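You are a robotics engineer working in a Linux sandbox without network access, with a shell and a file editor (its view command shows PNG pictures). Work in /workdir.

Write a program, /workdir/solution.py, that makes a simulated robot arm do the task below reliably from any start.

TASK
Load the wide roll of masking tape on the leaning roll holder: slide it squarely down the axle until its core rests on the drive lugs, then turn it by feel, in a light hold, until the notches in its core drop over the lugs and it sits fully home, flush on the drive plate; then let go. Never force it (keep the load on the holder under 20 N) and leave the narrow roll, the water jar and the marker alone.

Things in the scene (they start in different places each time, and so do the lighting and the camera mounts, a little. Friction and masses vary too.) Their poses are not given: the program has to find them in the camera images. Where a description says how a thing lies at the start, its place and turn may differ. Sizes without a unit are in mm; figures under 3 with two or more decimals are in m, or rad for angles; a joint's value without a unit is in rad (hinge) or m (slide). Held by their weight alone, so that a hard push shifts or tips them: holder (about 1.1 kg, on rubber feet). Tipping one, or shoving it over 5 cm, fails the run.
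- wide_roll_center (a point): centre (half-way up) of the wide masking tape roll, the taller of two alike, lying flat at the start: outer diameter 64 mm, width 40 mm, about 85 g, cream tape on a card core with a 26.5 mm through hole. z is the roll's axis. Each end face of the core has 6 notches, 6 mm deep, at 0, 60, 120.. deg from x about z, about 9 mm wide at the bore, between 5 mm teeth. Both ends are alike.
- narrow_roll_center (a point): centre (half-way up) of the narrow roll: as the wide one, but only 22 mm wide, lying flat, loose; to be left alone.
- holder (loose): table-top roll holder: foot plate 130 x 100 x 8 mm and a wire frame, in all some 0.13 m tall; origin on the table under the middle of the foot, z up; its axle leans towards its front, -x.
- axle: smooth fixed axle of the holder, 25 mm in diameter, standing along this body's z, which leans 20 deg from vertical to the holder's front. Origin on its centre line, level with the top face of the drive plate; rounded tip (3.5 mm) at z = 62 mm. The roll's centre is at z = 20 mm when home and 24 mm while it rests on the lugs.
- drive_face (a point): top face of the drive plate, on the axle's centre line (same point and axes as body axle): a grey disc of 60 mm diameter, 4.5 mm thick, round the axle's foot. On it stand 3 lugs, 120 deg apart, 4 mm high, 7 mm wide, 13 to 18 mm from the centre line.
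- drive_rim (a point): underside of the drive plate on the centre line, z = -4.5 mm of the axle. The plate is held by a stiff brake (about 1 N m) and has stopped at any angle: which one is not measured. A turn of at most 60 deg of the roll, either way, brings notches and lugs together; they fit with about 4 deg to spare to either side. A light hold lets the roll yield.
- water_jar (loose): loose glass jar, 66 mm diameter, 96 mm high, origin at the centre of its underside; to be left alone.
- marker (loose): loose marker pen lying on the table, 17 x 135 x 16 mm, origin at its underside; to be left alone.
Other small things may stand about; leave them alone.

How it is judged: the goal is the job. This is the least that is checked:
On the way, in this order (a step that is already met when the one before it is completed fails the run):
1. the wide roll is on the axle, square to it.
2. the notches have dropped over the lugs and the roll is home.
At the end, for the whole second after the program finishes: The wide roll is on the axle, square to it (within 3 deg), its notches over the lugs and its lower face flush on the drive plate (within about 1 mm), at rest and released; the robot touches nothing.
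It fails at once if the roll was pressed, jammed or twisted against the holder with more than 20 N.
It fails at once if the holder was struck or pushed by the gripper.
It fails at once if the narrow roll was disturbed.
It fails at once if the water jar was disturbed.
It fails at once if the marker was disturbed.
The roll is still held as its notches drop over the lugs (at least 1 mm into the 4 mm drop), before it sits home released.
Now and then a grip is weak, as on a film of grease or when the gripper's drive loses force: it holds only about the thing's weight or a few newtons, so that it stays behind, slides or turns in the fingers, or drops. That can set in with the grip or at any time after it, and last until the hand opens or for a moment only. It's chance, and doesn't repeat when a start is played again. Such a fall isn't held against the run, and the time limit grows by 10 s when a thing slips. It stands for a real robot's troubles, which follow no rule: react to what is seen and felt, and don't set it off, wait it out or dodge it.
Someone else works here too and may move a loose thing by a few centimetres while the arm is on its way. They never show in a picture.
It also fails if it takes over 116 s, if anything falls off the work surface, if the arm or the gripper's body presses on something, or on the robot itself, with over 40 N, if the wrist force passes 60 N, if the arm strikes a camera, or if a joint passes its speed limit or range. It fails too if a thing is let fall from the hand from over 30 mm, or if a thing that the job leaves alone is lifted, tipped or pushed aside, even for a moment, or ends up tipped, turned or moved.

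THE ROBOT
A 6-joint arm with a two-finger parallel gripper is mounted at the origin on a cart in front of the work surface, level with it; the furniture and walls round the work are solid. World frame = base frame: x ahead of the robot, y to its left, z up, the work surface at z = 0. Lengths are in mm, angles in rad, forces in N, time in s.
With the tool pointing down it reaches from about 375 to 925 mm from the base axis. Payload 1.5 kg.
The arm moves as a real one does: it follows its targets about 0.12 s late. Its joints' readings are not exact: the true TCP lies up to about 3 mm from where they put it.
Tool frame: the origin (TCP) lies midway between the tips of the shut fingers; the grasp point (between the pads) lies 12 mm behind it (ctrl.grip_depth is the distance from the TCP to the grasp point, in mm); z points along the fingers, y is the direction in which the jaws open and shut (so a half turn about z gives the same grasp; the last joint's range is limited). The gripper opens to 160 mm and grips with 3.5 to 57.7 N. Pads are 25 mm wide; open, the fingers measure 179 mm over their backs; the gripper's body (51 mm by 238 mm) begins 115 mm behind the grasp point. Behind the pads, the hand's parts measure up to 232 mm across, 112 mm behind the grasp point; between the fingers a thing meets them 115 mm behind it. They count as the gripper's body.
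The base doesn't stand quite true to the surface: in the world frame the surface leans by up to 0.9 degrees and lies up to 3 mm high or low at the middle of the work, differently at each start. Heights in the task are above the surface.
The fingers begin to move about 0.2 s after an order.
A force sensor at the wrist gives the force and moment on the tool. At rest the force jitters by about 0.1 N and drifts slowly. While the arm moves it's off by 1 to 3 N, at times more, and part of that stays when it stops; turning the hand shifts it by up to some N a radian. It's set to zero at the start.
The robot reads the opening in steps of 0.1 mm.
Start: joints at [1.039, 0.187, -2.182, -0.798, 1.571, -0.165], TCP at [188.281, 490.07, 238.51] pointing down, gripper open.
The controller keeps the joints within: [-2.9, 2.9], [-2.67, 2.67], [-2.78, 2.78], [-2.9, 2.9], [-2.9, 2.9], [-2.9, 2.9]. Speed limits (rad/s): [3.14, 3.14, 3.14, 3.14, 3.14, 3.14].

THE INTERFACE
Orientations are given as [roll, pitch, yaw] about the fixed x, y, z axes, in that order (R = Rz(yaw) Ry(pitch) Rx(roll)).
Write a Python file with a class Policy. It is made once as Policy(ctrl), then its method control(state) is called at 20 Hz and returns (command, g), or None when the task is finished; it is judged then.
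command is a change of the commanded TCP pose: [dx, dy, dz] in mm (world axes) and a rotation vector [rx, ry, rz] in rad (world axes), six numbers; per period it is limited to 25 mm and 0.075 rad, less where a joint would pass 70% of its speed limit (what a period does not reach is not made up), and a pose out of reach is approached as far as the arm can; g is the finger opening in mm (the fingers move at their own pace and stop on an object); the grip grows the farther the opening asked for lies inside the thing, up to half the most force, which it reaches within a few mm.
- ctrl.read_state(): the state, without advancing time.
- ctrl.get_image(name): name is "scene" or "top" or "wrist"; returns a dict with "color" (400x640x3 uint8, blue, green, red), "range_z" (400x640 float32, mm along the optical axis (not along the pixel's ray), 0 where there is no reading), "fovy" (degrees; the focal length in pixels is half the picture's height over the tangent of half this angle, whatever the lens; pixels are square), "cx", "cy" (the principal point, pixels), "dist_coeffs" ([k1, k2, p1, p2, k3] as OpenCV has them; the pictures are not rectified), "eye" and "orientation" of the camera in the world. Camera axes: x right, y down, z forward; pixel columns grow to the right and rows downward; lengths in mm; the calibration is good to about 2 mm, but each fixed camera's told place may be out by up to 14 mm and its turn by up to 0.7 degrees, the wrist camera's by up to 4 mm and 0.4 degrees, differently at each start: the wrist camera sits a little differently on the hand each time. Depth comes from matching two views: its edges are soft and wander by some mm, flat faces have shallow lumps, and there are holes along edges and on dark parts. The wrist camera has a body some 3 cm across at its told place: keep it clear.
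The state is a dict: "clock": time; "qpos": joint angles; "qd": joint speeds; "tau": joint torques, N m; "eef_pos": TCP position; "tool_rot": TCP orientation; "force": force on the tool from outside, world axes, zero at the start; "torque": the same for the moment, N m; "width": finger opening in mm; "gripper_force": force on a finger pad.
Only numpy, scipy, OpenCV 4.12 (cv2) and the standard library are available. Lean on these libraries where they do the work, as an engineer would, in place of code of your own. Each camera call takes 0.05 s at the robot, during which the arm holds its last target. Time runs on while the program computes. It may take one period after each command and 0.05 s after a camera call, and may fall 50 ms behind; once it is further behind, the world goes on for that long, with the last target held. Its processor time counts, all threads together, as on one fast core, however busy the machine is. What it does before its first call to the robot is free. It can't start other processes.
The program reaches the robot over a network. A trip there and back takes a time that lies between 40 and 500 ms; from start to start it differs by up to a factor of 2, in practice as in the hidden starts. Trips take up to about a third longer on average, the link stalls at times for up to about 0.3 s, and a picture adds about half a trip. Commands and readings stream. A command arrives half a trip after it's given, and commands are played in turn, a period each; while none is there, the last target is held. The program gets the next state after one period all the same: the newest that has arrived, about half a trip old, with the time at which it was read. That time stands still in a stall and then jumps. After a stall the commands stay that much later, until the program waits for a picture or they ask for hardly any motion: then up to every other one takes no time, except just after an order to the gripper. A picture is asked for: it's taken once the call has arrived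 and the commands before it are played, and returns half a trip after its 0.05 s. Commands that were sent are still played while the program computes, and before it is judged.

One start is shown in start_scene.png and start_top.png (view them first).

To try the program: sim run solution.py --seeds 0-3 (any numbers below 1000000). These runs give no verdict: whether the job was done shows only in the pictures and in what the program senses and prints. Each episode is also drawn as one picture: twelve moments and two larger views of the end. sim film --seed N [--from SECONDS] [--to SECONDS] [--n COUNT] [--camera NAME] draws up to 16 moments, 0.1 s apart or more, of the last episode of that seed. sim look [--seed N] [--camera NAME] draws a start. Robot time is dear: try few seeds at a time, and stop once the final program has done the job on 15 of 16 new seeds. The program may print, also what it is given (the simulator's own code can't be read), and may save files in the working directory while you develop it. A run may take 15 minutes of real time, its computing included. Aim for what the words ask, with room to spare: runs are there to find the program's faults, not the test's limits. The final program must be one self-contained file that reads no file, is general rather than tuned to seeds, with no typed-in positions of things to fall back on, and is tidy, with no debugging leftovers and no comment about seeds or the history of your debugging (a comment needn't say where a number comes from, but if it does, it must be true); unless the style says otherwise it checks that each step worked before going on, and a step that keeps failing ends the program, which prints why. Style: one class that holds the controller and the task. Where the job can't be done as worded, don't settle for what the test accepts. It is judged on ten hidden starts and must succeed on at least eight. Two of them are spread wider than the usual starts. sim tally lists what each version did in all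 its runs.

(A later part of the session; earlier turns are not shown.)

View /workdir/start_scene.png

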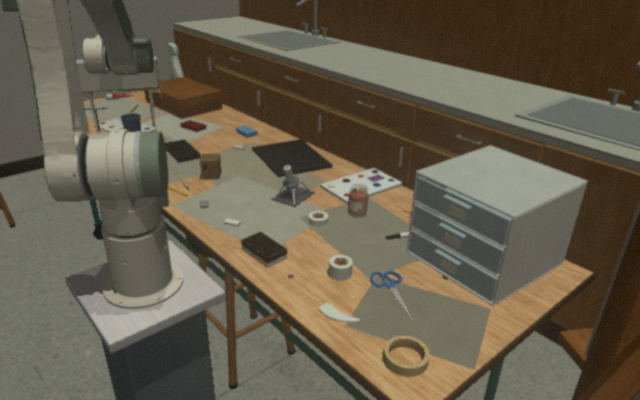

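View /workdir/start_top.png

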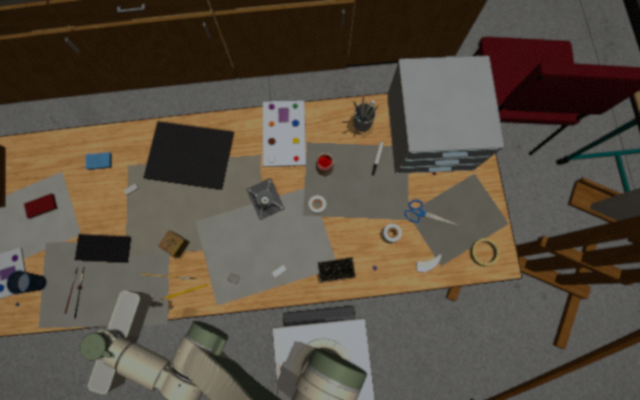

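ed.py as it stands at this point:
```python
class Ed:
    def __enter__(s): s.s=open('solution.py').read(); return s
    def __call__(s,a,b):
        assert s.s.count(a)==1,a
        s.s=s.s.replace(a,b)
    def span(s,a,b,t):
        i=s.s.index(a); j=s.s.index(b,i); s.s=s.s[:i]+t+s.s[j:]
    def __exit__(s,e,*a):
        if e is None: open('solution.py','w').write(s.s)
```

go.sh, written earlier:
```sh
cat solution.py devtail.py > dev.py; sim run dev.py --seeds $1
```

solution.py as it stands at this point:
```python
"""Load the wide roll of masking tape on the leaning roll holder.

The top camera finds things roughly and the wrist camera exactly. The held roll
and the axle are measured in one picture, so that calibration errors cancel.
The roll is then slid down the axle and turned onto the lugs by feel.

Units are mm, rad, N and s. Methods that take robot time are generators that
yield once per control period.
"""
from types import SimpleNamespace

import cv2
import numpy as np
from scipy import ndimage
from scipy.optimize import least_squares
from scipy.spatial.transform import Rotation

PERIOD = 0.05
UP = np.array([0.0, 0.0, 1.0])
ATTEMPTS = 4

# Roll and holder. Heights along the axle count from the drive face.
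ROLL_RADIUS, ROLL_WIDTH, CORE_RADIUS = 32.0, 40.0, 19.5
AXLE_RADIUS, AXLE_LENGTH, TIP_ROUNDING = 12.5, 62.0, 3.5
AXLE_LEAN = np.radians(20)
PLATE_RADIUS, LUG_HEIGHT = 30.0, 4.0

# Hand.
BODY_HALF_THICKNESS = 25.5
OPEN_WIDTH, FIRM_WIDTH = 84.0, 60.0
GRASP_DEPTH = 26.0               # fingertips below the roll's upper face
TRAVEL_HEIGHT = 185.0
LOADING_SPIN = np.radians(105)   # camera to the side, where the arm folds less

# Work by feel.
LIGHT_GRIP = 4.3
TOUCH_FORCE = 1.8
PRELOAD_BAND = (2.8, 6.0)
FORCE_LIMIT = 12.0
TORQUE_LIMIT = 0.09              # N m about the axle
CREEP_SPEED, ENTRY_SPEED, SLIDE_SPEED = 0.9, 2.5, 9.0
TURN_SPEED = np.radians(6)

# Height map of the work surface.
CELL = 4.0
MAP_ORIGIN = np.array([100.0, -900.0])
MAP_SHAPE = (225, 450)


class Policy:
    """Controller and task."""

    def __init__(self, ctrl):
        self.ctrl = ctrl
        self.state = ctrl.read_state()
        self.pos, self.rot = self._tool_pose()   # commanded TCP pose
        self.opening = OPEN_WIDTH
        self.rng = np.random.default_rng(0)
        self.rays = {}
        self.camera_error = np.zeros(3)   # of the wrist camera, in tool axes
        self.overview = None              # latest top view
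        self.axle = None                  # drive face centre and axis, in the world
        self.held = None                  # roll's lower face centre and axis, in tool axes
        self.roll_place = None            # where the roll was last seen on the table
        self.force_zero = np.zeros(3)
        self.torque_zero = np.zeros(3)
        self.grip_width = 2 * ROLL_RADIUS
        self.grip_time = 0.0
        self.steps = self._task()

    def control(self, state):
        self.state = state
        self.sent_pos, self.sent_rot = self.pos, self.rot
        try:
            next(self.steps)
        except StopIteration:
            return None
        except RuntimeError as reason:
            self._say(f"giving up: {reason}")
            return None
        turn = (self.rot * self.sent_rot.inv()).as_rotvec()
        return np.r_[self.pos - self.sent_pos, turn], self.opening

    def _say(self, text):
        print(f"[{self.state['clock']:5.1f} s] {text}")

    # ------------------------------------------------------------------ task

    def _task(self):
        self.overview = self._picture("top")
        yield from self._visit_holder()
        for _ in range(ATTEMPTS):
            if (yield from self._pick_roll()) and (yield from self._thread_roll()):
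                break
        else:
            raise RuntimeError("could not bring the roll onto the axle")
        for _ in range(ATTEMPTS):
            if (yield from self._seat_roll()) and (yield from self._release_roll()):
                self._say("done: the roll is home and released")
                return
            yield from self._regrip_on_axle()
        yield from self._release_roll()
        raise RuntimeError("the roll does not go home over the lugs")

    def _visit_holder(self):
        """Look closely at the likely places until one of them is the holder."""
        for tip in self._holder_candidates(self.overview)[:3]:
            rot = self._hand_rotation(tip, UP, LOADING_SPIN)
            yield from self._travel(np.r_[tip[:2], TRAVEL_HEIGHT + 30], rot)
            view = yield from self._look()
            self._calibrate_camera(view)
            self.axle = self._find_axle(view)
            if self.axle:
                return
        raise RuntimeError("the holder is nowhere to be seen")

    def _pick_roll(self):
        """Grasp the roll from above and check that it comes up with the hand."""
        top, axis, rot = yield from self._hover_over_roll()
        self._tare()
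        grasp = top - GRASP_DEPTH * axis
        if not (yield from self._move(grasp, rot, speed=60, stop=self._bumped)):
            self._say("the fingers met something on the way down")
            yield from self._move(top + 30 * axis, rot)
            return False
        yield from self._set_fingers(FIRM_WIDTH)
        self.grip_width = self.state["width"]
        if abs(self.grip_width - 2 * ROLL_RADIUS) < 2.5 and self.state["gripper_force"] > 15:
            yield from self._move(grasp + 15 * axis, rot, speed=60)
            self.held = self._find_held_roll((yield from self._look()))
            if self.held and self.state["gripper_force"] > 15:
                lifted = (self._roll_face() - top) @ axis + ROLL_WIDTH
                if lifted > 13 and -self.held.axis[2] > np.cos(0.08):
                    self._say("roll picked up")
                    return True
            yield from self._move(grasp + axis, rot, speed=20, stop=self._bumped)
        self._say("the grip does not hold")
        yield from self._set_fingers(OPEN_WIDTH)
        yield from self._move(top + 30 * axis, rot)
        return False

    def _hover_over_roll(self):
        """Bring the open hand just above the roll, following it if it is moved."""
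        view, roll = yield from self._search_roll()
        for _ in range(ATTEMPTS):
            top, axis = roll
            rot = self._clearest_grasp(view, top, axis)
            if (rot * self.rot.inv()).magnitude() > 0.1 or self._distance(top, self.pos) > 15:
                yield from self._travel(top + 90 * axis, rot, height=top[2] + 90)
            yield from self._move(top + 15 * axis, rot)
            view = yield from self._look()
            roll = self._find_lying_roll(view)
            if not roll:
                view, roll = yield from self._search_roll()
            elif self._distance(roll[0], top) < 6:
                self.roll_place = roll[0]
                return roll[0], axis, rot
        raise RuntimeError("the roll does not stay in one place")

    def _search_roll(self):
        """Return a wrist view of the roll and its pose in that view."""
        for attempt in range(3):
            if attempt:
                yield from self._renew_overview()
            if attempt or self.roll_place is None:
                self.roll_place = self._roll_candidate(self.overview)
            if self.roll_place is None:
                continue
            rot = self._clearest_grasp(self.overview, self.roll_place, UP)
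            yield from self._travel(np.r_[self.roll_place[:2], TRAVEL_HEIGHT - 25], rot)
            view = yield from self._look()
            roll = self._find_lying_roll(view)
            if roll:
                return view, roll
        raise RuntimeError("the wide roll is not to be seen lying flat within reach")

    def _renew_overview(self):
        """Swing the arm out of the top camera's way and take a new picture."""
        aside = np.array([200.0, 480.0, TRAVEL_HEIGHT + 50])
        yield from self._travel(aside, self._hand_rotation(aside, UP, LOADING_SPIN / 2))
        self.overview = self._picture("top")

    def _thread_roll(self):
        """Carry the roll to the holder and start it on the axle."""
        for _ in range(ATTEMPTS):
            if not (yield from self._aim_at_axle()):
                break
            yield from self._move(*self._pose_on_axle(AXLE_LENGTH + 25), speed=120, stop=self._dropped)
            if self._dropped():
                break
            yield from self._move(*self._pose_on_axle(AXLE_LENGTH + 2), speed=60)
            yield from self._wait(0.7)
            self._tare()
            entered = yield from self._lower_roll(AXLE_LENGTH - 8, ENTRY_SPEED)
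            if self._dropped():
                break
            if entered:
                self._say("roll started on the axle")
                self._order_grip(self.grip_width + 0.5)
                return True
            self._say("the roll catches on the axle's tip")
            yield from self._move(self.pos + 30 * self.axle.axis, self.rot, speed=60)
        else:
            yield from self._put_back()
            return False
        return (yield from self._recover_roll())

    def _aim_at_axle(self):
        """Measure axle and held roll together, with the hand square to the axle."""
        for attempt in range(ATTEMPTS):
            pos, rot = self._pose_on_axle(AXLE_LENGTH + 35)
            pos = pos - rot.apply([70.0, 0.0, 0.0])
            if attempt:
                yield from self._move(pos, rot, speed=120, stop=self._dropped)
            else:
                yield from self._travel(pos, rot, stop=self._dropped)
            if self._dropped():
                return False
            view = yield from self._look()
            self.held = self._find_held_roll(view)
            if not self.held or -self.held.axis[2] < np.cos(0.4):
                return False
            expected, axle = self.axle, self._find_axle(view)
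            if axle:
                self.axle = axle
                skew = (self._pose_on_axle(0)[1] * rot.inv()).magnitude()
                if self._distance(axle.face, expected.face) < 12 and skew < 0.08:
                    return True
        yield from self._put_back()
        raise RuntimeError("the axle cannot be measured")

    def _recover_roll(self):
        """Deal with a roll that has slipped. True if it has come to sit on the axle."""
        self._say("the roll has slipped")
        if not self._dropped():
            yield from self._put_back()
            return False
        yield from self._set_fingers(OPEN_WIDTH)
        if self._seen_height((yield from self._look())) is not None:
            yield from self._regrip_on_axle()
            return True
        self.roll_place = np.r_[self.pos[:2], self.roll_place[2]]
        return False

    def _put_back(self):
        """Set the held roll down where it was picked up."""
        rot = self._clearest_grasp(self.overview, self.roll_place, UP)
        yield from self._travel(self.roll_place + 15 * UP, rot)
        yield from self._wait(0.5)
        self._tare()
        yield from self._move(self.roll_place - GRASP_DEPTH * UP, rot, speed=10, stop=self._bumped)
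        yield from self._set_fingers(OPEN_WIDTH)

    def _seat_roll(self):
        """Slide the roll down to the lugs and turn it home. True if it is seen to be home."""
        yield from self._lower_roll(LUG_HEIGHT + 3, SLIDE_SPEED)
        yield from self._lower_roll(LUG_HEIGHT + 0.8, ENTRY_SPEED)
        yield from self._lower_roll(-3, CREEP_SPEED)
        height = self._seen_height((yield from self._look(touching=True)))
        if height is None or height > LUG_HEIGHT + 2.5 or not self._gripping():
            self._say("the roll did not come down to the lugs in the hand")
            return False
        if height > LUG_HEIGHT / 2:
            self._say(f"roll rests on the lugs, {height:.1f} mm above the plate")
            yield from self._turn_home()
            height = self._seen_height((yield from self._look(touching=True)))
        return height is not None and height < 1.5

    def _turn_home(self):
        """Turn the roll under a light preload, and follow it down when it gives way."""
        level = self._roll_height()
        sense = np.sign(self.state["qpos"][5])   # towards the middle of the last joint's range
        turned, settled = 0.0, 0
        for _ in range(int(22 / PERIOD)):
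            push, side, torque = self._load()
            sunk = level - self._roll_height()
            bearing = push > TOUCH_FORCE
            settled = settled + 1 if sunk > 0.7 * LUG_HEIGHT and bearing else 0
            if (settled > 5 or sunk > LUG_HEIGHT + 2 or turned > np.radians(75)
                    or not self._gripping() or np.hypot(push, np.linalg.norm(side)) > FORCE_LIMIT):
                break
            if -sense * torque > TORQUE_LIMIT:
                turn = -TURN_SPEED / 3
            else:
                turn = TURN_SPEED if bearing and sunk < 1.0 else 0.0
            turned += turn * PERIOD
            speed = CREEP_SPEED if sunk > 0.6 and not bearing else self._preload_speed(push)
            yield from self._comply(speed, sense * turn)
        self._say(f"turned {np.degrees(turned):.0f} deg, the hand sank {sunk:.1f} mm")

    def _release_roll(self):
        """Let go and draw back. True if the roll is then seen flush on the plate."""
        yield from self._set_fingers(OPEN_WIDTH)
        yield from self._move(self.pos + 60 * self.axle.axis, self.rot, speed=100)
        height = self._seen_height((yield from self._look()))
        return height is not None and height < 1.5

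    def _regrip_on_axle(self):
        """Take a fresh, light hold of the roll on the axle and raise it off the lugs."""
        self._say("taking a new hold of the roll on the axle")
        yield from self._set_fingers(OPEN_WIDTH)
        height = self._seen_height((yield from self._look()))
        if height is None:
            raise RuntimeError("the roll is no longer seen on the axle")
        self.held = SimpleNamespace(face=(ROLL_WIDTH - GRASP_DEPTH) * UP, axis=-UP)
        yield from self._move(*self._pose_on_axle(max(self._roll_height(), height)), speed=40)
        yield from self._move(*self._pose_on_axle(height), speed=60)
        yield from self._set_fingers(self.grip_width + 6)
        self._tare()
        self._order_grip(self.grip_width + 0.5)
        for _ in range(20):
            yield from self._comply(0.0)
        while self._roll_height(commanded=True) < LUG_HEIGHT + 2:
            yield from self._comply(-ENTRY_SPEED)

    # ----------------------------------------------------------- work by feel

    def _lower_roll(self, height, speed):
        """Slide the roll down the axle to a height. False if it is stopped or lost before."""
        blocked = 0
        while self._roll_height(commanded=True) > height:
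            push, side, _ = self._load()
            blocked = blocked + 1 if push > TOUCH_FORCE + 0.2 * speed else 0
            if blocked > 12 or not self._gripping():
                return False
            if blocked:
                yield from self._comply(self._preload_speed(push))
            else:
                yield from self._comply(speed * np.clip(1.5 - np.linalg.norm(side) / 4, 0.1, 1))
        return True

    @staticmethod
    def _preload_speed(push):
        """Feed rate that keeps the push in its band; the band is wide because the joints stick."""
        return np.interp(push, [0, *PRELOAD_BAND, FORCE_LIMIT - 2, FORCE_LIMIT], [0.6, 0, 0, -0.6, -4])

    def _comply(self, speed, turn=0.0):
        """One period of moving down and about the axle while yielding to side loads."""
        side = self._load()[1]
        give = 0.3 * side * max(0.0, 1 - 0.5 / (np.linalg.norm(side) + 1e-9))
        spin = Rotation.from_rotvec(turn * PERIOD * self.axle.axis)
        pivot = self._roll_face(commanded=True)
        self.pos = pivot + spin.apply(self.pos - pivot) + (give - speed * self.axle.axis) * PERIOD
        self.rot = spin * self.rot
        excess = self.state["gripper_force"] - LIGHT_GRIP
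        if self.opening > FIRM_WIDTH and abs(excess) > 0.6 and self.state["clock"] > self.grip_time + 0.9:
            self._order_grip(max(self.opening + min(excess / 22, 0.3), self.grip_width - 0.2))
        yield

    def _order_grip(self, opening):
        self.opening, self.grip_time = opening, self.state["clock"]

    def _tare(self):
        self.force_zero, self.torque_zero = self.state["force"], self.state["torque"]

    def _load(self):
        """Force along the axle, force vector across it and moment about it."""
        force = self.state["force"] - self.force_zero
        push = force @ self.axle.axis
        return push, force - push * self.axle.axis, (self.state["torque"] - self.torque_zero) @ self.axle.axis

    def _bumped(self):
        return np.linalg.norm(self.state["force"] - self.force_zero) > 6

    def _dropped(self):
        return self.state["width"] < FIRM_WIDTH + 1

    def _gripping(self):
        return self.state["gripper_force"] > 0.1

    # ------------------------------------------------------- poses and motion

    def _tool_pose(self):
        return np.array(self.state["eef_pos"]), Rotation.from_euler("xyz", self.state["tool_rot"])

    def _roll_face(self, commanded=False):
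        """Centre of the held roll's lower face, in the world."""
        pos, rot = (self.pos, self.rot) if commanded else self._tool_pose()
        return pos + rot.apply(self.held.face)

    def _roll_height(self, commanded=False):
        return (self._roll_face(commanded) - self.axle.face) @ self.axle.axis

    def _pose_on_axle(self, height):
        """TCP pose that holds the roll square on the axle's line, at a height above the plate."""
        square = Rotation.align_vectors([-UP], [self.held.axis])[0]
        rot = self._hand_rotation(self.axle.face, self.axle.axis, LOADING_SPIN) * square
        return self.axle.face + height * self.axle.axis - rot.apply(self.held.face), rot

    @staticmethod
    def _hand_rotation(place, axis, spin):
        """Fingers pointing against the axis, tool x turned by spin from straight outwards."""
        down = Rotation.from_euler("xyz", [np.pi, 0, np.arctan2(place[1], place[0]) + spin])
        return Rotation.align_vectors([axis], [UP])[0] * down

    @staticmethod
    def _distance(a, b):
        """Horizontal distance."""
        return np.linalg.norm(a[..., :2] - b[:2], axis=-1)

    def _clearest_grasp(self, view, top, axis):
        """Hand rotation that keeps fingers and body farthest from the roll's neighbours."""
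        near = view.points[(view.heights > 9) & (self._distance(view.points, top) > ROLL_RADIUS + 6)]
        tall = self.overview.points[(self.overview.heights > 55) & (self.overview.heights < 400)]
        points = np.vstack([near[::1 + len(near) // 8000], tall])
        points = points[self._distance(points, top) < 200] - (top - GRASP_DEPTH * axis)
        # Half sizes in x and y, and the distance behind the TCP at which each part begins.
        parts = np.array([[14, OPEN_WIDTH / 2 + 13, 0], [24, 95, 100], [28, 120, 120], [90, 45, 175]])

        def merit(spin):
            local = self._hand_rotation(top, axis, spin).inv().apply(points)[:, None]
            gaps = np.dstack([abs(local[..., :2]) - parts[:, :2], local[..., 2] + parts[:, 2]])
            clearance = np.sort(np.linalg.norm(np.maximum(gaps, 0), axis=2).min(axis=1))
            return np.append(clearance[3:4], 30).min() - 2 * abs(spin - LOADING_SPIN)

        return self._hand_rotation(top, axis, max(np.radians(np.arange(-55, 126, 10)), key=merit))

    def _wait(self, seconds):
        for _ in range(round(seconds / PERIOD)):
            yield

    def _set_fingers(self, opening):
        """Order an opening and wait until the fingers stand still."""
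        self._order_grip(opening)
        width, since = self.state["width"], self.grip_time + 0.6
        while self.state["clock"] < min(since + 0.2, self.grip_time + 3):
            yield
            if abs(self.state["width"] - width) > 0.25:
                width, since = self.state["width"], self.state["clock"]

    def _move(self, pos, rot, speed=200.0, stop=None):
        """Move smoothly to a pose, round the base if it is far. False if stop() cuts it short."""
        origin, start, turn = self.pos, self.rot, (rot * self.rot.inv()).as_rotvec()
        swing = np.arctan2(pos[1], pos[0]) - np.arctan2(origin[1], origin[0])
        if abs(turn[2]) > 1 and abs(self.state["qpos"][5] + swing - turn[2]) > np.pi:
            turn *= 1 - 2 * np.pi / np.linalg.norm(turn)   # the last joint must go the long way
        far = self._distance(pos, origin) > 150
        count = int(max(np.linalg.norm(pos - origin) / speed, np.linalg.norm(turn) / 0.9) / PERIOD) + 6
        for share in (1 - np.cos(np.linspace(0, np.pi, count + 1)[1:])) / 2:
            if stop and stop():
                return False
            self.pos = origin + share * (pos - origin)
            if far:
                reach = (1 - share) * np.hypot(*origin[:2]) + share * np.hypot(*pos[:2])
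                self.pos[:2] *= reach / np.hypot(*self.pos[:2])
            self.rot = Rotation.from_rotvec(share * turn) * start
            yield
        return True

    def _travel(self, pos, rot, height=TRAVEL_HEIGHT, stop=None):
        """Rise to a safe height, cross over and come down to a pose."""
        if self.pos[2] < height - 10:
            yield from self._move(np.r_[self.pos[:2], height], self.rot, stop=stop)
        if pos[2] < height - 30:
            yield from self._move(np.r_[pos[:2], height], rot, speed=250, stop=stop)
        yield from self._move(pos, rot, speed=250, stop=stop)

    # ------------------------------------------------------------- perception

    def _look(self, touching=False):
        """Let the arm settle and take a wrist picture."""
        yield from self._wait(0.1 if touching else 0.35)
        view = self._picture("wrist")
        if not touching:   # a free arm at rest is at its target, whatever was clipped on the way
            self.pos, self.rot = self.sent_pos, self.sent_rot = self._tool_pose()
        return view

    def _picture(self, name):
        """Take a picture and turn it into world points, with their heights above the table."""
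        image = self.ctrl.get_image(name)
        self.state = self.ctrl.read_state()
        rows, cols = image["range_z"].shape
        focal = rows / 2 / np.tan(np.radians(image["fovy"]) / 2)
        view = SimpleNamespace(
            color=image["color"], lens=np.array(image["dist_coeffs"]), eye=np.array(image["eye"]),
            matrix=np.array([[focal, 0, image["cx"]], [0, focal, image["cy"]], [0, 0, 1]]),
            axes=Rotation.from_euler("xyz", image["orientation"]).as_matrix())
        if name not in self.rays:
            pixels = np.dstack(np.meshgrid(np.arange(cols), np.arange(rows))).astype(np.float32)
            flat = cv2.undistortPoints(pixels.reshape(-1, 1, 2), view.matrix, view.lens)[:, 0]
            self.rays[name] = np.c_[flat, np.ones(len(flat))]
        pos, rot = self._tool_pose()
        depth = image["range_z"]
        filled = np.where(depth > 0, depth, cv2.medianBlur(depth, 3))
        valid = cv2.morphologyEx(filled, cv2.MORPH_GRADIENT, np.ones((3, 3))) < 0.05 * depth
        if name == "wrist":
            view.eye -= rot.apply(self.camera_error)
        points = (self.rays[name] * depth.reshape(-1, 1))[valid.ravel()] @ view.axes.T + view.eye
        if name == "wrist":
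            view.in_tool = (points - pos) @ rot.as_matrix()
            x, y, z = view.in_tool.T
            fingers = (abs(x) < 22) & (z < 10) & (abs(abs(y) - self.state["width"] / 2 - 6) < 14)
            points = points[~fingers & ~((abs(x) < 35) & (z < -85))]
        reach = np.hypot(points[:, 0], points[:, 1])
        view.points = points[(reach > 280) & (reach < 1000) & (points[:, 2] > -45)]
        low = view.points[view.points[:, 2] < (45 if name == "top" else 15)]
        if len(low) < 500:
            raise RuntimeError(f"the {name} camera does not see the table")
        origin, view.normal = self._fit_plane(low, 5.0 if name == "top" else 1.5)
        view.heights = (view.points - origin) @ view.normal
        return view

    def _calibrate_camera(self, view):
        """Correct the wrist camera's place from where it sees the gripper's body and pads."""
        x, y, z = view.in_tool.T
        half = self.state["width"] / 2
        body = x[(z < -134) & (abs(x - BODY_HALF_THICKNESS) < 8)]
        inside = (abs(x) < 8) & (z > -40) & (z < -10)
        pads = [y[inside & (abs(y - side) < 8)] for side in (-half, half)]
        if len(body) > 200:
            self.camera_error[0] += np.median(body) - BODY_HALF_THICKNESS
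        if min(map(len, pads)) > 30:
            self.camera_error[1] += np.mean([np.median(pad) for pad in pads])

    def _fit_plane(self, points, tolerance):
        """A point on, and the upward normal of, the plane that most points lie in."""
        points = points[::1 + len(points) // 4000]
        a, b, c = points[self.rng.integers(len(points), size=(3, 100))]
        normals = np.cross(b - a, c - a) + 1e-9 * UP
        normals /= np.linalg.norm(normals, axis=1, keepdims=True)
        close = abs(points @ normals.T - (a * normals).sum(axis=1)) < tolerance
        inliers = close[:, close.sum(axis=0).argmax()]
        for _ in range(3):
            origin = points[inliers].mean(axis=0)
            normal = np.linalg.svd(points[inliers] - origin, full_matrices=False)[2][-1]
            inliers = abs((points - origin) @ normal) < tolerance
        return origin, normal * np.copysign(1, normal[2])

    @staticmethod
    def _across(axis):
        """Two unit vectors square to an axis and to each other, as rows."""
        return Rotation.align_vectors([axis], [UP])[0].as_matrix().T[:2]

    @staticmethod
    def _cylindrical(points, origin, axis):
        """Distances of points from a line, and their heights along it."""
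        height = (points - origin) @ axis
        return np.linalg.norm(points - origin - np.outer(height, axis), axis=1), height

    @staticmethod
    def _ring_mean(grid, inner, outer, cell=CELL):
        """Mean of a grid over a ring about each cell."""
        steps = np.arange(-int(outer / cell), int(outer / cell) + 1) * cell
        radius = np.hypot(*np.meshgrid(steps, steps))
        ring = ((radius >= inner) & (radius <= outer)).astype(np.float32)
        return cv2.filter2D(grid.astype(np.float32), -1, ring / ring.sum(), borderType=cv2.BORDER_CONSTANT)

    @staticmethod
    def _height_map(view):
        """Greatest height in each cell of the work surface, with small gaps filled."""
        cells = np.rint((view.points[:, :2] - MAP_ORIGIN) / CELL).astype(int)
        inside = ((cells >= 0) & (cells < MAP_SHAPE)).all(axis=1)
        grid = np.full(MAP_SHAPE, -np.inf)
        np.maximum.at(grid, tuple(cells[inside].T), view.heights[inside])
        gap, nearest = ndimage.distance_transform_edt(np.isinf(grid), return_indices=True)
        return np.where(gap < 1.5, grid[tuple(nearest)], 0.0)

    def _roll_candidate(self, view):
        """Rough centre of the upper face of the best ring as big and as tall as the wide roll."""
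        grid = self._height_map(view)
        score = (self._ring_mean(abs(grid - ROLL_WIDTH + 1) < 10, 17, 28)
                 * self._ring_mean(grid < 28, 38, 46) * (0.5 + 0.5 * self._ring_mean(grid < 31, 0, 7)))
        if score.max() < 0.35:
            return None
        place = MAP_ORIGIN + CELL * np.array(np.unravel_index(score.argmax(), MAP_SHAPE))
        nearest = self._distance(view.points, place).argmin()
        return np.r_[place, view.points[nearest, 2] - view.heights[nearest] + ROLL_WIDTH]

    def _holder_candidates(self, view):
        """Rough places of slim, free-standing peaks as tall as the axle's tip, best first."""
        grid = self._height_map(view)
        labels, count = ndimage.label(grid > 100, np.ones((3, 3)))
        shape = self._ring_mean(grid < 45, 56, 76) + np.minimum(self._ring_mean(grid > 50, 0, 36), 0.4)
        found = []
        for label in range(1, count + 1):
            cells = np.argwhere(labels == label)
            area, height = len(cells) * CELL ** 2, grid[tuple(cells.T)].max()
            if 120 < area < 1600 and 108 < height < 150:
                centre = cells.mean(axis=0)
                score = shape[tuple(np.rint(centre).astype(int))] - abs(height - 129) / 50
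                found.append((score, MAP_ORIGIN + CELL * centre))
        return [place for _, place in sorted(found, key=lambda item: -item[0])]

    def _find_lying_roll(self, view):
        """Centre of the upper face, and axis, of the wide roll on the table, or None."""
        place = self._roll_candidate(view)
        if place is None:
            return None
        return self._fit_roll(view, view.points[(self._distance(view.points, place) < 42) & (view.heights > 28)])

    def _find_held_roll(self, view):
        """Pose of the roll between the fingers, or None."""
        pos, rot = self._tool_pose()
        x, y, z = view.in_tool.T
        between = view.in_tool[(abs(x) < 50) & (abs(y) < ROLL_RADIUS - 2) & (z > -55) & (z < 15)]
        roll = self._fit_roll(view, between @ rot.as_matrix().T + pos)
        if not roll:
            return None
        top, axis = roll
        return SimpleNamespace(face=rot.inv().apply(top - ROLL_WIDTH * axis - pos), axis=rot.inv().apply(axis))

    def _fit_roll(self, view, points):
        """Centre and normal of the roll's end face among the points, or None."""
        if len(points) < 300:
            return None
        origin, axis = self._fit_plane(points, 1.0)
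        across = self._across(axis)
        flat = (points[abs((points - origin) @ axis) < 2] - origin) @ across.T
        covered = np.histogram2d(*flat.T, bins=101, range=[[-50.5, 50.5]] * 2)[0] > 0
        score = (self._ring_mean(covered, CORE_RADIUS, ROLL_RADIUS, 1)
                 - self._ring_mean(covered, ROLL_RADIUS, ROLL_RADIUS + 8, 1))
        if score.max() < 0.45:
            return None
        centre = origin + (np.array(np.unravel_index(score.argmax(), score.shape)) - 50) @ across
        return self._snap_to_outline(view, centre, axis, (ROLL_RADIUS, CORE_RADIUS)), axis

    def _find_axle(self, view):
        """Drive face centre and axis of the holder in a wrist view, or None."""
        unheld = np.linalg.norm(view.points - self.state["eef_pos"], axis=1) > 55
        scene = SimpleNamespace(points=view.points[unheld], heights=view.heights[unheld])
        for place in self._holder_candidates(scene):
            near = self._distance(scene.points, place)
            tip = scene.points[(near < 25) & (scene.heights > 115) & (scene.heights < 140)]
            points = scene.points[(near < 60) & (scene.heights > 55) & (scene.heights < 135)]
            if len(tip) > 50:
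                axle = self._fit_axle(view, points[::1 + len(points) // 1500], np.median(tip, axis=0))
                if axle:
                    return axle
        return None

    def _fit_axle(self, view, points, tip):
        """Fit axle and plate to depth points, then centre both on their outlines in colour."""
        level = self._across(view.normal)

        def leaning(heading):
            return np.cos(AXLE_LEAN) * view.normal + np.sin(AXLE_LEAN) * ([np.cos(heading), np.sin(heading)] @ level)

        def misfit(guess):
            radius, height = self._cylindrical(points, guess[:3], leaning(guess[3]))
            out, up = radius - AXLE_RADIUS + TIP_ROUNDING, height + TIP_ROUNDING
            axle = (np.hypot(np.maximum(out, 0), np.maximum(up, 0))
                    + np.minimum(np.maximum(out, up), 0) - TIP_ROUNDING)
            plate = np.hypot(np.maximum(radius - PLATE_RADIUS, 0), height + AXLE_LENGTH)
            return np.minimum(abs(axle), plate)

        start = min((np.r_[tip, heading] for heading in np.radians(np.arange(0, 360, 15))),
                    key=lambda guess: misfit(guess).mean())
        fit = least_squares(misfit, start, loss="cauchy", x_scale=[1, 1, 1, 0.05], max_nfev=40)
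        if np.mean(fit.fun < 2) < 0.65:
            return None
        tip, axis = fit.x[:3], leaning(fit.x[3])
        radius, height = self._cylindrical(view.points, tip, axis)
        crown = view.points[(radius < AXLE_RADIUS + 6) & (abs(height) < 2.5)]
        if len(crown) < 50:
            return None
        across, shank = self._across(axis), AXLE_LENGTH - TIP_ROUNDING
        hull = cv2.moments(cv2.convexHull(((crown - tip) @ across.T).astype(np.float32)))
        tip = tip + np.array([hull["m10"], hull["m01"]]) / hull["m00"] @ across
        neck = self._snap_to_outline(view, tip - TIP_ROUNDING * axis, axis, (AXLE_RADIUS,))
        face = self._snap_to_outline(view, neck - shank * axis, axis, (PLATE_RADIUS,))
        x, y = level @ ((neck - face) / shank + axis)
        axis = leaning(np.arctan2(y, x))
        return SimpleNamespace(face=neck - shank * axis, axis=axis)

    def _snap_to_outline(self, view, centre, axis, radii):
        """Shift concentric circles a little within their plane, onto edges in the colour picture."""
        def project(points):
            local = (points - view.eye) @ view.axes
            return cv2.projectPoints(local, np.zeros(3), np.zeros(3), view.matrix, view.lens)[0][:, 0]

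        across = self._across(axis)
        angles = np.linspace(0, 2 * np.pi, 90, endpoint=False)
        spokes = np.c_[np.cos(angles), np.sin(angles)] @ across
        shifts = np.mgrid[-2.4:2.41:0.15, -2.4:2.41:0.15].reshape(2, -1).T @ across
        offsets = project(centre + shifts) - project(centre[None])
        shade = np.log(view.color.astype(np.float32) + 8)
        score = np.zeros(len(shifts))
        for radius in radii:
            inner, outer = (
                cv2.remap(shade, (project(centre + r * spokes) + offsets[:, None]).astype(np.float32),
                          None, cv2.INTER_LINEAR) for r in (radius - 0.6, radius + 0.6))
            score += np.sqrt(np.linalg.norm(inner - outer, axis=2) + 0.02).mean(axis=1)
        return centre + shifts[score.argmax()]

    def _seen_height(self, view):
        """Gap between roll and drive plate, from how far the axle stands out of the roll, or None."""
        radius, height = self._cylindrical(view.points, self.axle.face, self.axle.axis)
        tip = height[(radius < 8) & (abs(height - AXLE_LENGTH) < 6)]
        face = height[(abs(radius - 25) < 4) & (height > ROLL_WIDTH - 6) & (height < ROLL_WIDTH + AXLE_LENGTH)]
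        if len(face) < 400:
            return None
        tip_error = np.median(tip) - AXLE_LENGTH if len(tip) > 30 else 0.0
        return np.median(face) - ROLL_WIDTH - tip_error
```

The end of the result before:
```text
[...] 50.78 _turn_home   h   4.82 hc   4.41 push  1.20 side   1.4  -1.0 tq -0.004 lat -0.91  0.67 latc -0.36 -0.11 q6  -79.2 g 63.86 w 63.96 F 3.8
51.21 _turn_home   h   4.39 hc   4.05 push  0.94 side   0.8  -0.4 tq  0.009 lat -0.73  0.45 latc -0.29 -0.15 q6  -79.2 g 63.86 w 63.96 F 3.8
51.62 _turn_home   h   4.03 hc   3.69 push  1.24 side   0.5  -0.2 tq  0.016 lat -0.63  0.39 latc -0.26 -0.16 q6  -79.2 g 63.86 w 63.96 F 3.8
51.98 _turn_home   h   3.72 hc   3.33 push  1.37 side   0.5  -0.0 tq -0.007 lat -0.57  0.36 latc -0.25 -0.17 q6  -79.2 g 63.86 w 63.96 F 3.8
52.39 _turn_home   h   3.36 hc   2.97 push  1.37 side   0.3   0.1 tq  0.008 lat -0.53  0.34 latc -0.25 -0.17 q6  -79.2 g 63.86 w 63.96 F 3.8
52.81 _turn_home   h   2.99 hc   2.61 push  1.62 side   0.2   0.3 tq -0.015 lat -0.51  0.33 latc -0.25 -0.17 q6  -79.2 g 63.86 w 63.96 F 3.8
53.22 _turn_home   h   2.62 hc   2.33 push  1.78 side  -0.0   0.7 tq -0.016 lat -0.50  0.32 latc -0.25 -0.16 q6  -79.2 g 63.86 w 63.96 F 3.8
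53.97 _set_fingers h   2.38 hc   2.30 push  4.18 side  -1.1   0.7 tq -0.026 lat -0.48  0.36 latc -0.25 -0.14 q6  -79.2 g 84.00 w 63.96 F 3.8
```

```bash
cd /workdir; python3 - <<'E'
from ed import Ed
with Ed() as rep:
  rep("from scipy.spatial.transform","from scipy.spatial import KDTree\nfrom scipy.spatial.transform")
  rep.span("LIGHT_GRIP = 4.3","CREEP_SPEED, ENTRY",'''LIGHT_GRIP = 4.6
TOUCH_FORCE = 2.1
PRELOAD_BAND = (3.3, 6.0)
FORCE_LIMIT = 12.0
TORQUE_LIMIT = 0.06              # N m about the axle, over the friction on the lugs
LUG_FRICTION = 0.01              # N m per N of push
''')
  rep('''        self.roll_place = None            # where the roll was last seen on the table
''','''        self.lying = None                 # roll's upper face centre and axis on the table
        self.neighbours = None            # points of the things round the lying roll
''')
  rep('''        self.pos, self.rot = self._tool_pose()   # commanded TCP pose
''','''        self.pos, self.rot = self.sent_pos, self.sent_rot = self._tool_pose()   # commanded pose
''')
  rep('''            if self.axle:
                return
''','''            if self.axle:   # this also tells how far the top camera is out
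                self.overview.points[:, :2] += (self.axle.face + AXLE_LENGTH * self.axle.axis)[:2] - tip
                return
''')
  rep('''        top, axis, rot = yield from self._hover_over_roll()
''','''        rot = yield from self._hover_over_roll()
        top, axis = self.lying
''')
  rep.span("    def _hover_over_roll","    def _renew_overview",'''    def _hover_over_roll(self):
        """Bring the open hand just above the roll, following it if it is moved. Returns its rotation."""
        for _ in range(ATTEMPTS):
            if not self.lying:
                yield from self._search_roll()
            top, axis = self.lying
            rot, clearance = self._clearest_grasp(top, axis)
            if clearance < 2:
                raise RuntimeError("there is no room for the fingers round the roll")
            if self._distance(top, self.pos) > 40:
                yield from self._travel(top + 110 * axis, rot)
            elif self._distance(top, self.pos) > 12 or (rot * self.rot.inv()).magnitude() > 0.1:
                yield from self._travel(top + 100 * axis, rot, height=top[2] + 100)
            yield from self._move(top + 15 * axis, rot)
            self.lying = self._find_lying_roll((yield from self._look()))
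            if self.lying and self._distance(self.lying[0], top) < 6:
                return rot
        raise RuntimeError("the roll does not stay in one place")

    def _search_roll(self):
        """Find the roll in the top view, then measure it and its neighbours from above."""
        for attempt in range(3):
            if attempt or self.held:
                yield from self._renew_overview()
            place = self._roll_candidate(self.overview)
            if place is None:
                continue
            self._note_neighbours(self.overview, place)
            yield from self._travel(np.r_[place[:2], TRAVEL_HEIGHT - 20], self._clearest_grasp(place, UP)[0])
            if self._note_lying_roll((yield from self._look())):
                return
        raise RuntimeError("the wide roll is not to be seen lying flat within reach")

    def _note_lying_roll(self, view):
        self.lying = self._find_lying_roll(view)
        if self.lying:
            self._note_neighbours(view, self.lying[0])
        return self.lying

    def _note_neighbours(self, view, place):
        apart = self._distance(view.points, place)
        near = view.points[(view.heights > 9) & (apart > ROLL_RADIUS + 7) & (apart < 220)]
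        tall = self.overview.points[(self.overview.heights > 70) & (self.overview.heights < 350)]
        self.neighbours = np.vstack([near[::1 + len(near) // 6000], tall[self._distance(tall, place) < 220]])

''')
  rep.span("    def _thread_roll","    def _aim_at_axle",'''    def _thread_roll(self):
        """Carry the roll to the holder and start it on the axle."""
        for _ in range(ATTEMPTS):
            if not (yield from self._aim_at_axle()):
                break
            if not (yield from self._move(*self._pose_on_axle(AXLE_LENGTH + 25), 120, self._dropped)):
                break
            view = yield from self._look()
            if not self._note_held_roll(view):
                break
            if self._holder_moved(view):
                self._say("the holder has been moved")
                continue
            yield from self._move(*self._pose_on_axle(AXLE_LENGTH + 2), speed=60)
            yield from self._wait(0.8)
            self._tare()
            if (yield from self._lower_roll(AXLE_LENGTH - 8, ENTRY_SPEED)):
                self._say("roll started on the axle")
                self._order_grip(self.grip_width + 0.15)
                return True
            if not self._gripping():
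                break
            self._say("the roll catches on the axle's tip")
            yield from self._move(self.pos + 30 * self.axle.axis, self.rot, speed=60)
        return (yield from self._recover_roll())

''')
  rep('''            self.held = self._find_held_roll(view)
            if not self.held or -self.held.axis[2] < np.cos(0.4):
                return False
''','''            if not self._note_held_roll(view):
                return False
''')
  rep('''            self.held = self._find_held_roll((yield from self._look()))
            if self.held and self.state["gripper_force"] > 15:
''','''            if self._note_held_roll((yield from self._look())) and self.state["gripper_force"] > FIRM_GRIP:
''')
  rep('''2.5 and self.state["gripper_force"] > 15''','''2.5 and self.state["gripper_force"] > FIRM_GRIP''')
  rep("GRASP_DEPTH = 26.0 ","FIRM_GRIP = 20.0                 # least pad force for carrying\nGRASP_DEPTH = 26.0 ")
  rep.span("    def _recover_roll","    def _seat_roll",'''    def _note_held_roll(self, view):
        """Update the roll's pose in the hand. False if it is gone or too far askew to work with."""
        held = self._find_held_roll(view)
        if not held or -held.axis[2] < np.cos(0.4) or self._dropped():
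            return False
        self.held = held
        return True

    def _recover_roll(self):
        """Deal with a roll that has slipped or will not go on. True if it sits on the axle."""
        if self._gripping() and not self._dropped():
            self._say("setting the roll down for a new grasp")
            yield from self._put_back()
            return False
        self._say("the roll has fallen from the hand")
        yield from self._set_fingers(OPEN_WIDTH)
        yield from self._move(self.pos + 80 * self.axle.axis, self.rot)
        view = yield from self._look()
        if self._seen_height(view) is not None:
            yield from self._regrip_on_axle()
            return True
        self._note_lying_roll(view)
        return False

    def _put_back(self):
        """Set the held roll down where it was picked up."""
        top, axis = self.lying
        rot = self._clearest_grasp(top, axis)[0]
        yield from self._travel(top + 5 * axis, rot)
        yield from self._wait(0.7)
        self._tare()
        yield from self._move(top - GRASP_DEPTH * axis, rot, speed=7, stop=self._bumped)
        yield from self._set_fingers(OPEN_WIDTH)
        yield from self._move(top + 40 * axis, rot)

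''')
  rep("if -sense * torque > TORQUE_LIMIT:","if -sense * torque > TORQUE_LIMIT + LUG_FRICTION * push:")
  rep("self._order_grip(self.grip_width + 0.5)","self._order_grip(self.grip_width + 0.2)")
  rep('''                yield from self._comply(speed * np.clip(1.5 - np.linalg.norm(side) / 4, 0.1, 1))
''','''                rate = speed if self.state["gripper_force"] < 1.6 * LIGHT_GRIP else min(speed, ENTRY_SPEED)
                yield from self._comply(rate * np.clip(1.5 - np.linalg.norm(side) / 4, 0.1, 1))
''')
  rep.span("    def _clearest_grasp","    def _wait",'''    def _clearest_grasp(self, top, axis):
        """Hand rotation that keeps well clear of the roll's neighbours, and that clearance."""
        points = self.neighbours - (top - GRASP_DEPTH * axis)
        # Fingers, their carriages, body and camera: half sizes in x and y, distance behind the TCP.
        parts = np.array([[14, OPEN_WIDTH / 2 + 12, 0], [24, 95, 100], [28, 120, 120], [90, 45, 175]])
        options = []
        for spin in np.radians(np.arange(-55, 126, 10)):
            rot = self._hand_rotation(top, axis, spin)
            local = (points @ rot.as_matrix())[:, None]
            gaps = np.dstack([abs(local[..., :2]) - parts[:, :2], local[..., 2] + parts[:, 2]])
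            gaps = np.sort(np.linalg.norm(np.maximum(gaps, 0), axis=2).min(axis=1))
            clearance = gaps[3:].min(initial=28)   # the very nearest points may be depth noise
            options.append((clearance - 2 * (rot * self.rot.inv()).magnitude(), rot, clearance))
        return max(options, key=lambda option: option[0])[1:]

''')
  rep("(abs(x) < 8) & (z > -40)","(abs(x) < 9) & (z > -65)")
  rep('''                if axle:
                    return axle
        return None
''','''                if axle:
                    axle.frame = scene.points[(near < 130) & (scene.heights > 12)]
                    return axle
        return None

    def _holder_moved(self, view):
        """Whether the frame and plate that show beside the roll are not where they were."""
        radius, height = self._cylindrical(view.points, self.axle.face, self.axle.axis)
        frame = view.points[(radius < 60) & (height < AXLE_LENGTH) & (view.heights > 30)]
        return len(frame) < 30 or np.mean(KDTree(self.axle.frame).query(frame)[0] < 3) < 0.7
''')
E
cat >> devtail.py <<'E'
    def _holder_moved(s,v):
        r,h=s._cylindrical(v.points,s.axle.face,s.axle.axis); f=v.points[(r<60)&(h<62)&(v.heights>30)]; T=KDTree(s.axle.frame)
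        print('  same',len(f),np.array([np.mean(T.query(f+d)[0]<3) for d in ([0,0,0],[15,0,0],[-15,0,0],[0,15,0],[0,-15,0])])); return super()._holder_moved(v)
    def _clearest_grasp(s,t,a):
        r=super()._clearest_grasp(t,a); print('  grasp',t,round(r[1],1),end=';'); return r
E
sh go.sh 5-10 | grep -v drawn
```

```text
seed 5: ran (43.7 s, 0.74 s of it while the program computed)
  peaks (forces smoothed over 0.04 s; joint_speed as a share of its limit): {'wrist_N': 6.72, 'joint_speed': 0.54}
  printed:
      cam [2.25 0.61 0.  ]
    [  2.8 s]   axle [453.19 235.81  65.07] [-19.36   1.68] q [ 0.32  0.19 -2.27 -0.89  1.58 -2.01]
      grasp [ 544.   -128.     18.49] 15.1;  grasp [ 555.62 -121.15   34.1 ] 28.0;[ 11.5 s]   held [ 0.34 -0.26 13.26] [-0.04  0.14] w 63.73
    [ 11.5 s] roll picked up
    [ 16.3 s]   held [ 0.43  0.   13.16] [-0.12  0.05] w 63.73
    [ 16.3 s]   axle [454.96 234.61  65.39] [-19.24   2.4 ] q [ 0.28  0.48 -2.61 -1.85  1.45 -2.05]
    [ 17.9 s]   held [ 0.38  0.02 13.16] [-0.14 -0.02] w 63.73
      same 1277 [0.97 0.1  0.05 0.03 0.29]
    [ 23.4 s] roll started on the axle
    [ 32.5 s]   seen 3.49 kin 3.84
    [ 32.5 s] roll rests on the lugs, 3.5 mm above the plate
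    [ 39.5 s] turned 10 deg, the hand sank 3.7 mm
    [ 39.8 s]   seen -0.1 kin 0.08
    [ 42.2 s]   seen -0.14 kin 59.72
    [ 42.2 s] done: the roll is home and released
      max push 6.5 side 2.5 tq 0.054 lat [ 0.61 -0.34] d/r_250793.pkl
seed 6: ran (37.55 s, 0.66 s of it while the program computed)
  peaks (forces smoothed over 0.04 s; joint_speed as a share of its limit): {'wrist_N': 7.73, 'joint_speed': 0.45}
  printed:
      cam [-0.72  0.66  0.  ]
    [  3.1 s]   axle [540.1  207.46  70.74] [-18.91   1.1 ] q [ 0.22  0.31 -2.09 -0.82  1.58 -1.99]
      grasp [456.    44.    54.36] 26.4;  grasp [463.8   48.48  45.14] 28.0;[  9.7 s]   held [-0.38  0.07 13.59] [ 0.32 -0.06] w 63.62
    [  9.7 s] roll picked up
    [ 12.6 s]   held [-0.34  0.01 13.67] [ 0.23 -0.11] w 63.62
    [ 12.6 s]   axle [539.21 207.78  71.17] [-18.84   1.81] q [ 0.15  0.5  -2.42 -1.67  1.51 -2.06]
    [ 14.3 s]   held [-0.28  0.2  13.54] [ 0.15 -0.11] w 63.62
      same 1426 [0.99 0.15 0.11 0.03 0.31]
    [ 19.8 s] roll started on the axle
    [ 33.6 s]   seen -0.11 kin 0.08
    [ 36.1 s]   seen -0.2 kin 59.76
    [ 36.1 s] done: the roll is home and released
      max push 8.1 side 3.2 tq 0.044 lat [-0.05  0.1 ] d/r_270608.pkl
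seed 7: ran (43.08 s, 0.71 s of it while the program computed)
  peaks (forces smoothed over 0.04 s; joint_speed as a share of its limit): {'wrist_N': 7.14, 'joint_speed': 0.45}
  printed:
      cam [-0.44 -1.72  0.  ]
    [  3.2 s]   axle [562.77 240.02  70.64] [-19.95   1.88] q [ 0.26  0.38 -1.98 -0.78  1.58 -1.98]
      grasp [ 528.   -148.     43.18] 25.2;  grasp [ 531.9  -150.75   39.42] 28.0;[ 11.4 s]   held [ 0.26  0.35 13.51] [-0.07  0.13] w 63.84
    [ 11.4 s] roll picked up
    [ 15.6 s]   held [ 0.21  0.57 13.5 ] [-0.08  0.14] w 63.84
    [ 15.6 s]   axle [563.25 241.06  70.78] [-19.72   3.28] q [ 0.23  0.54 -2.33 -1.64  1.46 -2.03]
    [ 17.4 s]   held [ 0.32  0.45 13.5 ] [-0.03 -0.04] w 63.84
      same 1432 [0.98 0.18 0.08 0.03 0.28]
    [ 22.9 s] roll started on the axle
    [ 32.6 s]   seen 3.37 kin 3.5
    [ 32.6 s] roll rests on the lugs, 3.4 mm above the plate
    [ 38.6 s] turned 6 deg, the hand sank 3.5 mm
    [ 39.0 s]   seen -0.06 kin -0.12
    [ 41.6 s]   seen -0.16 kin 59.55
    [ 41.6 s] done: the roll is home and released
      max push 5.2 side 2.2 tq 0.036 lat [0.12 0.57] d/r_258670.pkl
seed 8: ran (53.77 s, 0.75 s of it while the program computed)
  peaks (forces smoothed over 0.04 s; joint_speed as a share of its limit): {'wrist_N': 19.38, 'joint_speed': 0.5}; upsets: ['wide_roll was moved 16 mm at 5.7 s']
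  printed:
      cam [-1.58 -1.83  0.  ]
    [  3.1 s]   axle [524.88 273.12  64.52] [-18.94  -4.5 ] q [ 0.32  0.33 -2.03 -0.79  1.59 -1.98]
      grasp [504.   -88.    52.55] 16.2;  grasp [531.71 -67.95  39.03] 28.0;[ 12.6 s]   held [ 0.57  0.05 17.65] [-0.52 -0.04] w 63.62
    [ 13.6 s] the grip does not hold
      grasp [531.89 -67.76  39.42] 28.0;[ 19.7 s]   held [-0.72  0.21 14.54] [0.14 0.01] w 63.62
    [ 19.7 s] roll picked up
    [ 24.4 s]   held [-0.68  0.26 14.55] [-0.08 -0.05] w 63.62
    [ 24.4 s]   axle [524.95 275.94  65.25] [-19.11  -3.67] q [ 0.23  0.55 -2.41 -1.74  1.58 -2.09]
    [ 26.3 s]   held [-0.55  0.41 14.48] [-0.08 -0.18] w 63.62
      same 1485 [0.98 0.14 0.06 0.09 0.36]
    [ 31.8 s] roll started on the axle
    [ 40.7 s]   seen 3.55 kin 3.67
    [ 40.7 s] roll rests on the lugs, 3.6 mm above the plate
    [ 49.0 s] turned 16 deg, the hand sank 3.8 mm
    [ 49.6 s]   seen -0.21 kin -0.25
    [ 52.2 s]   seen -0.21 kin 59.32
    [ 52.2 s] done: the roll is home and released
      max push 7.0 side 3.9 tq 0.068 lat [ 0.48 -0.18] d/r_256833.pkl
seed 9: ran (43.25 s, 0.71 s of it while the program computed)
  peaks (forces smoothed over 0.04 s; joint_speed as a share of its limit): {'wrist_N': 7.24, 'joint_speed': 0.52}; upsets: ['wide_roll was moved 22 mm at 4.9 s']
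  printed:
      cam [-0.81  1.3   0.  ]
    [  2.8 s]   axle [504.16 312.43  64.42] [-18.83  -1.2 ] q [ 0.41  0.38 -1.99 -0.79  1.58 -1.98]
      grasp [ 480.   -152.     42.45] 28.0;  grasp [ 477.99 -160.01   41.21] 28.0;[ 10.5 s]   held [-0.31 -0.13 13.73] [-0.05  0.25] w 63.84
    [ 10.5 s] roll picked up
    [ 14.2 s]   held [-0.24 -0.17 13.82] [-0.08  0.19] w 63.84
    [ 14.2 s]   axle [502.01 312.12  64.56] [-18.87  -0.39] q [ 0.37  0.53 -2.37 -1.65  1.47 -2.04]
    [ 15.9 s]   held [-0.3  -0.03 13.76] [-0.02  0.13] w 63.84
      same 1395 [0.98 0.12 0.07 0.07 0.35]
    [ 21.5 s] roll started on the axle
    [ 31.8 s]   seen 3.58 kin 2.93
    [ 31.8 s] roll rests on the lugs, 3.6 mm above the plate
    [ 38.9 s] turned 13 deg, the hand sank 3.7 mm
    [ 39.3 s]   seen -0.07 kin -0.88
    [ 41.7 s]   seen -0.03 kin 58.77
    [ 41.7 s] done: the roll is home and released
      max push 7.3 side 3.7 tq 0.049 lat [ 1.37 -0.08] d/r_268063.pkl
seed 10: ran (50.54 s, 0.69 s of it while the program computed)
  peaks (forces smoothed over 0.04 s; joint_speed as a share of its limit): {'wrist_N': 7.64, 'joint_speed': 0.42}
  printed:
      cam [-2.74 -2.83  0.  ]
    [  3.3 s]   axle [500.96  84.36  65.57] [-18.38   3.9 ] q [ 0.01  0.18 -2.26 -0.88  1.58 -2.  ]
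      grasp [ 436.   -192.     26.86] 13.7;  grasp [ 452.19 -195.98   38.73] 28.0;[ 12.8 s]   held [ 0.29 -0.01 13.31] [ 0.46 -0.25] w 63.62
    [ 12.8 s] roll picked up
    [ 18.0 s]   held [ 0.58  0.09 13.29] [ 0.41 -0.14] w 63.62
    [ 18.0 s]   axle [503.61  87.54  66.07] [-18.3    4.39] q [-0.1   0.49 -2.63 -1.87  1.54 -2.11]
    [ 19.7 s]   held [ 0.64 -0.13 13.24] [ 0.31 -0.1 ] w 63.62
      same 1427 [0.98 0.18 0.18 0.   0.26]
    [ 25.3 s] roll started on the axle
    [ 34.0 s]   seen 3.66 kin 3.7
    [ 34.0 s] roll rests on the lugs, 3.7 mm above the plate
    [ 46.2 s] turned 35 deg, the hand sank 3.9 mm
    [ 46.7 s]   seen -0.13 kin -0.23
    [ 49.1 s]   seen -0.16 kin 59.31
    [ 49.1 s] done: the roll is home and released
      max push 7.8 side 4.8 tq 0.092 lat [1.64 0.44] d/r_278837.pkl
6 run
```

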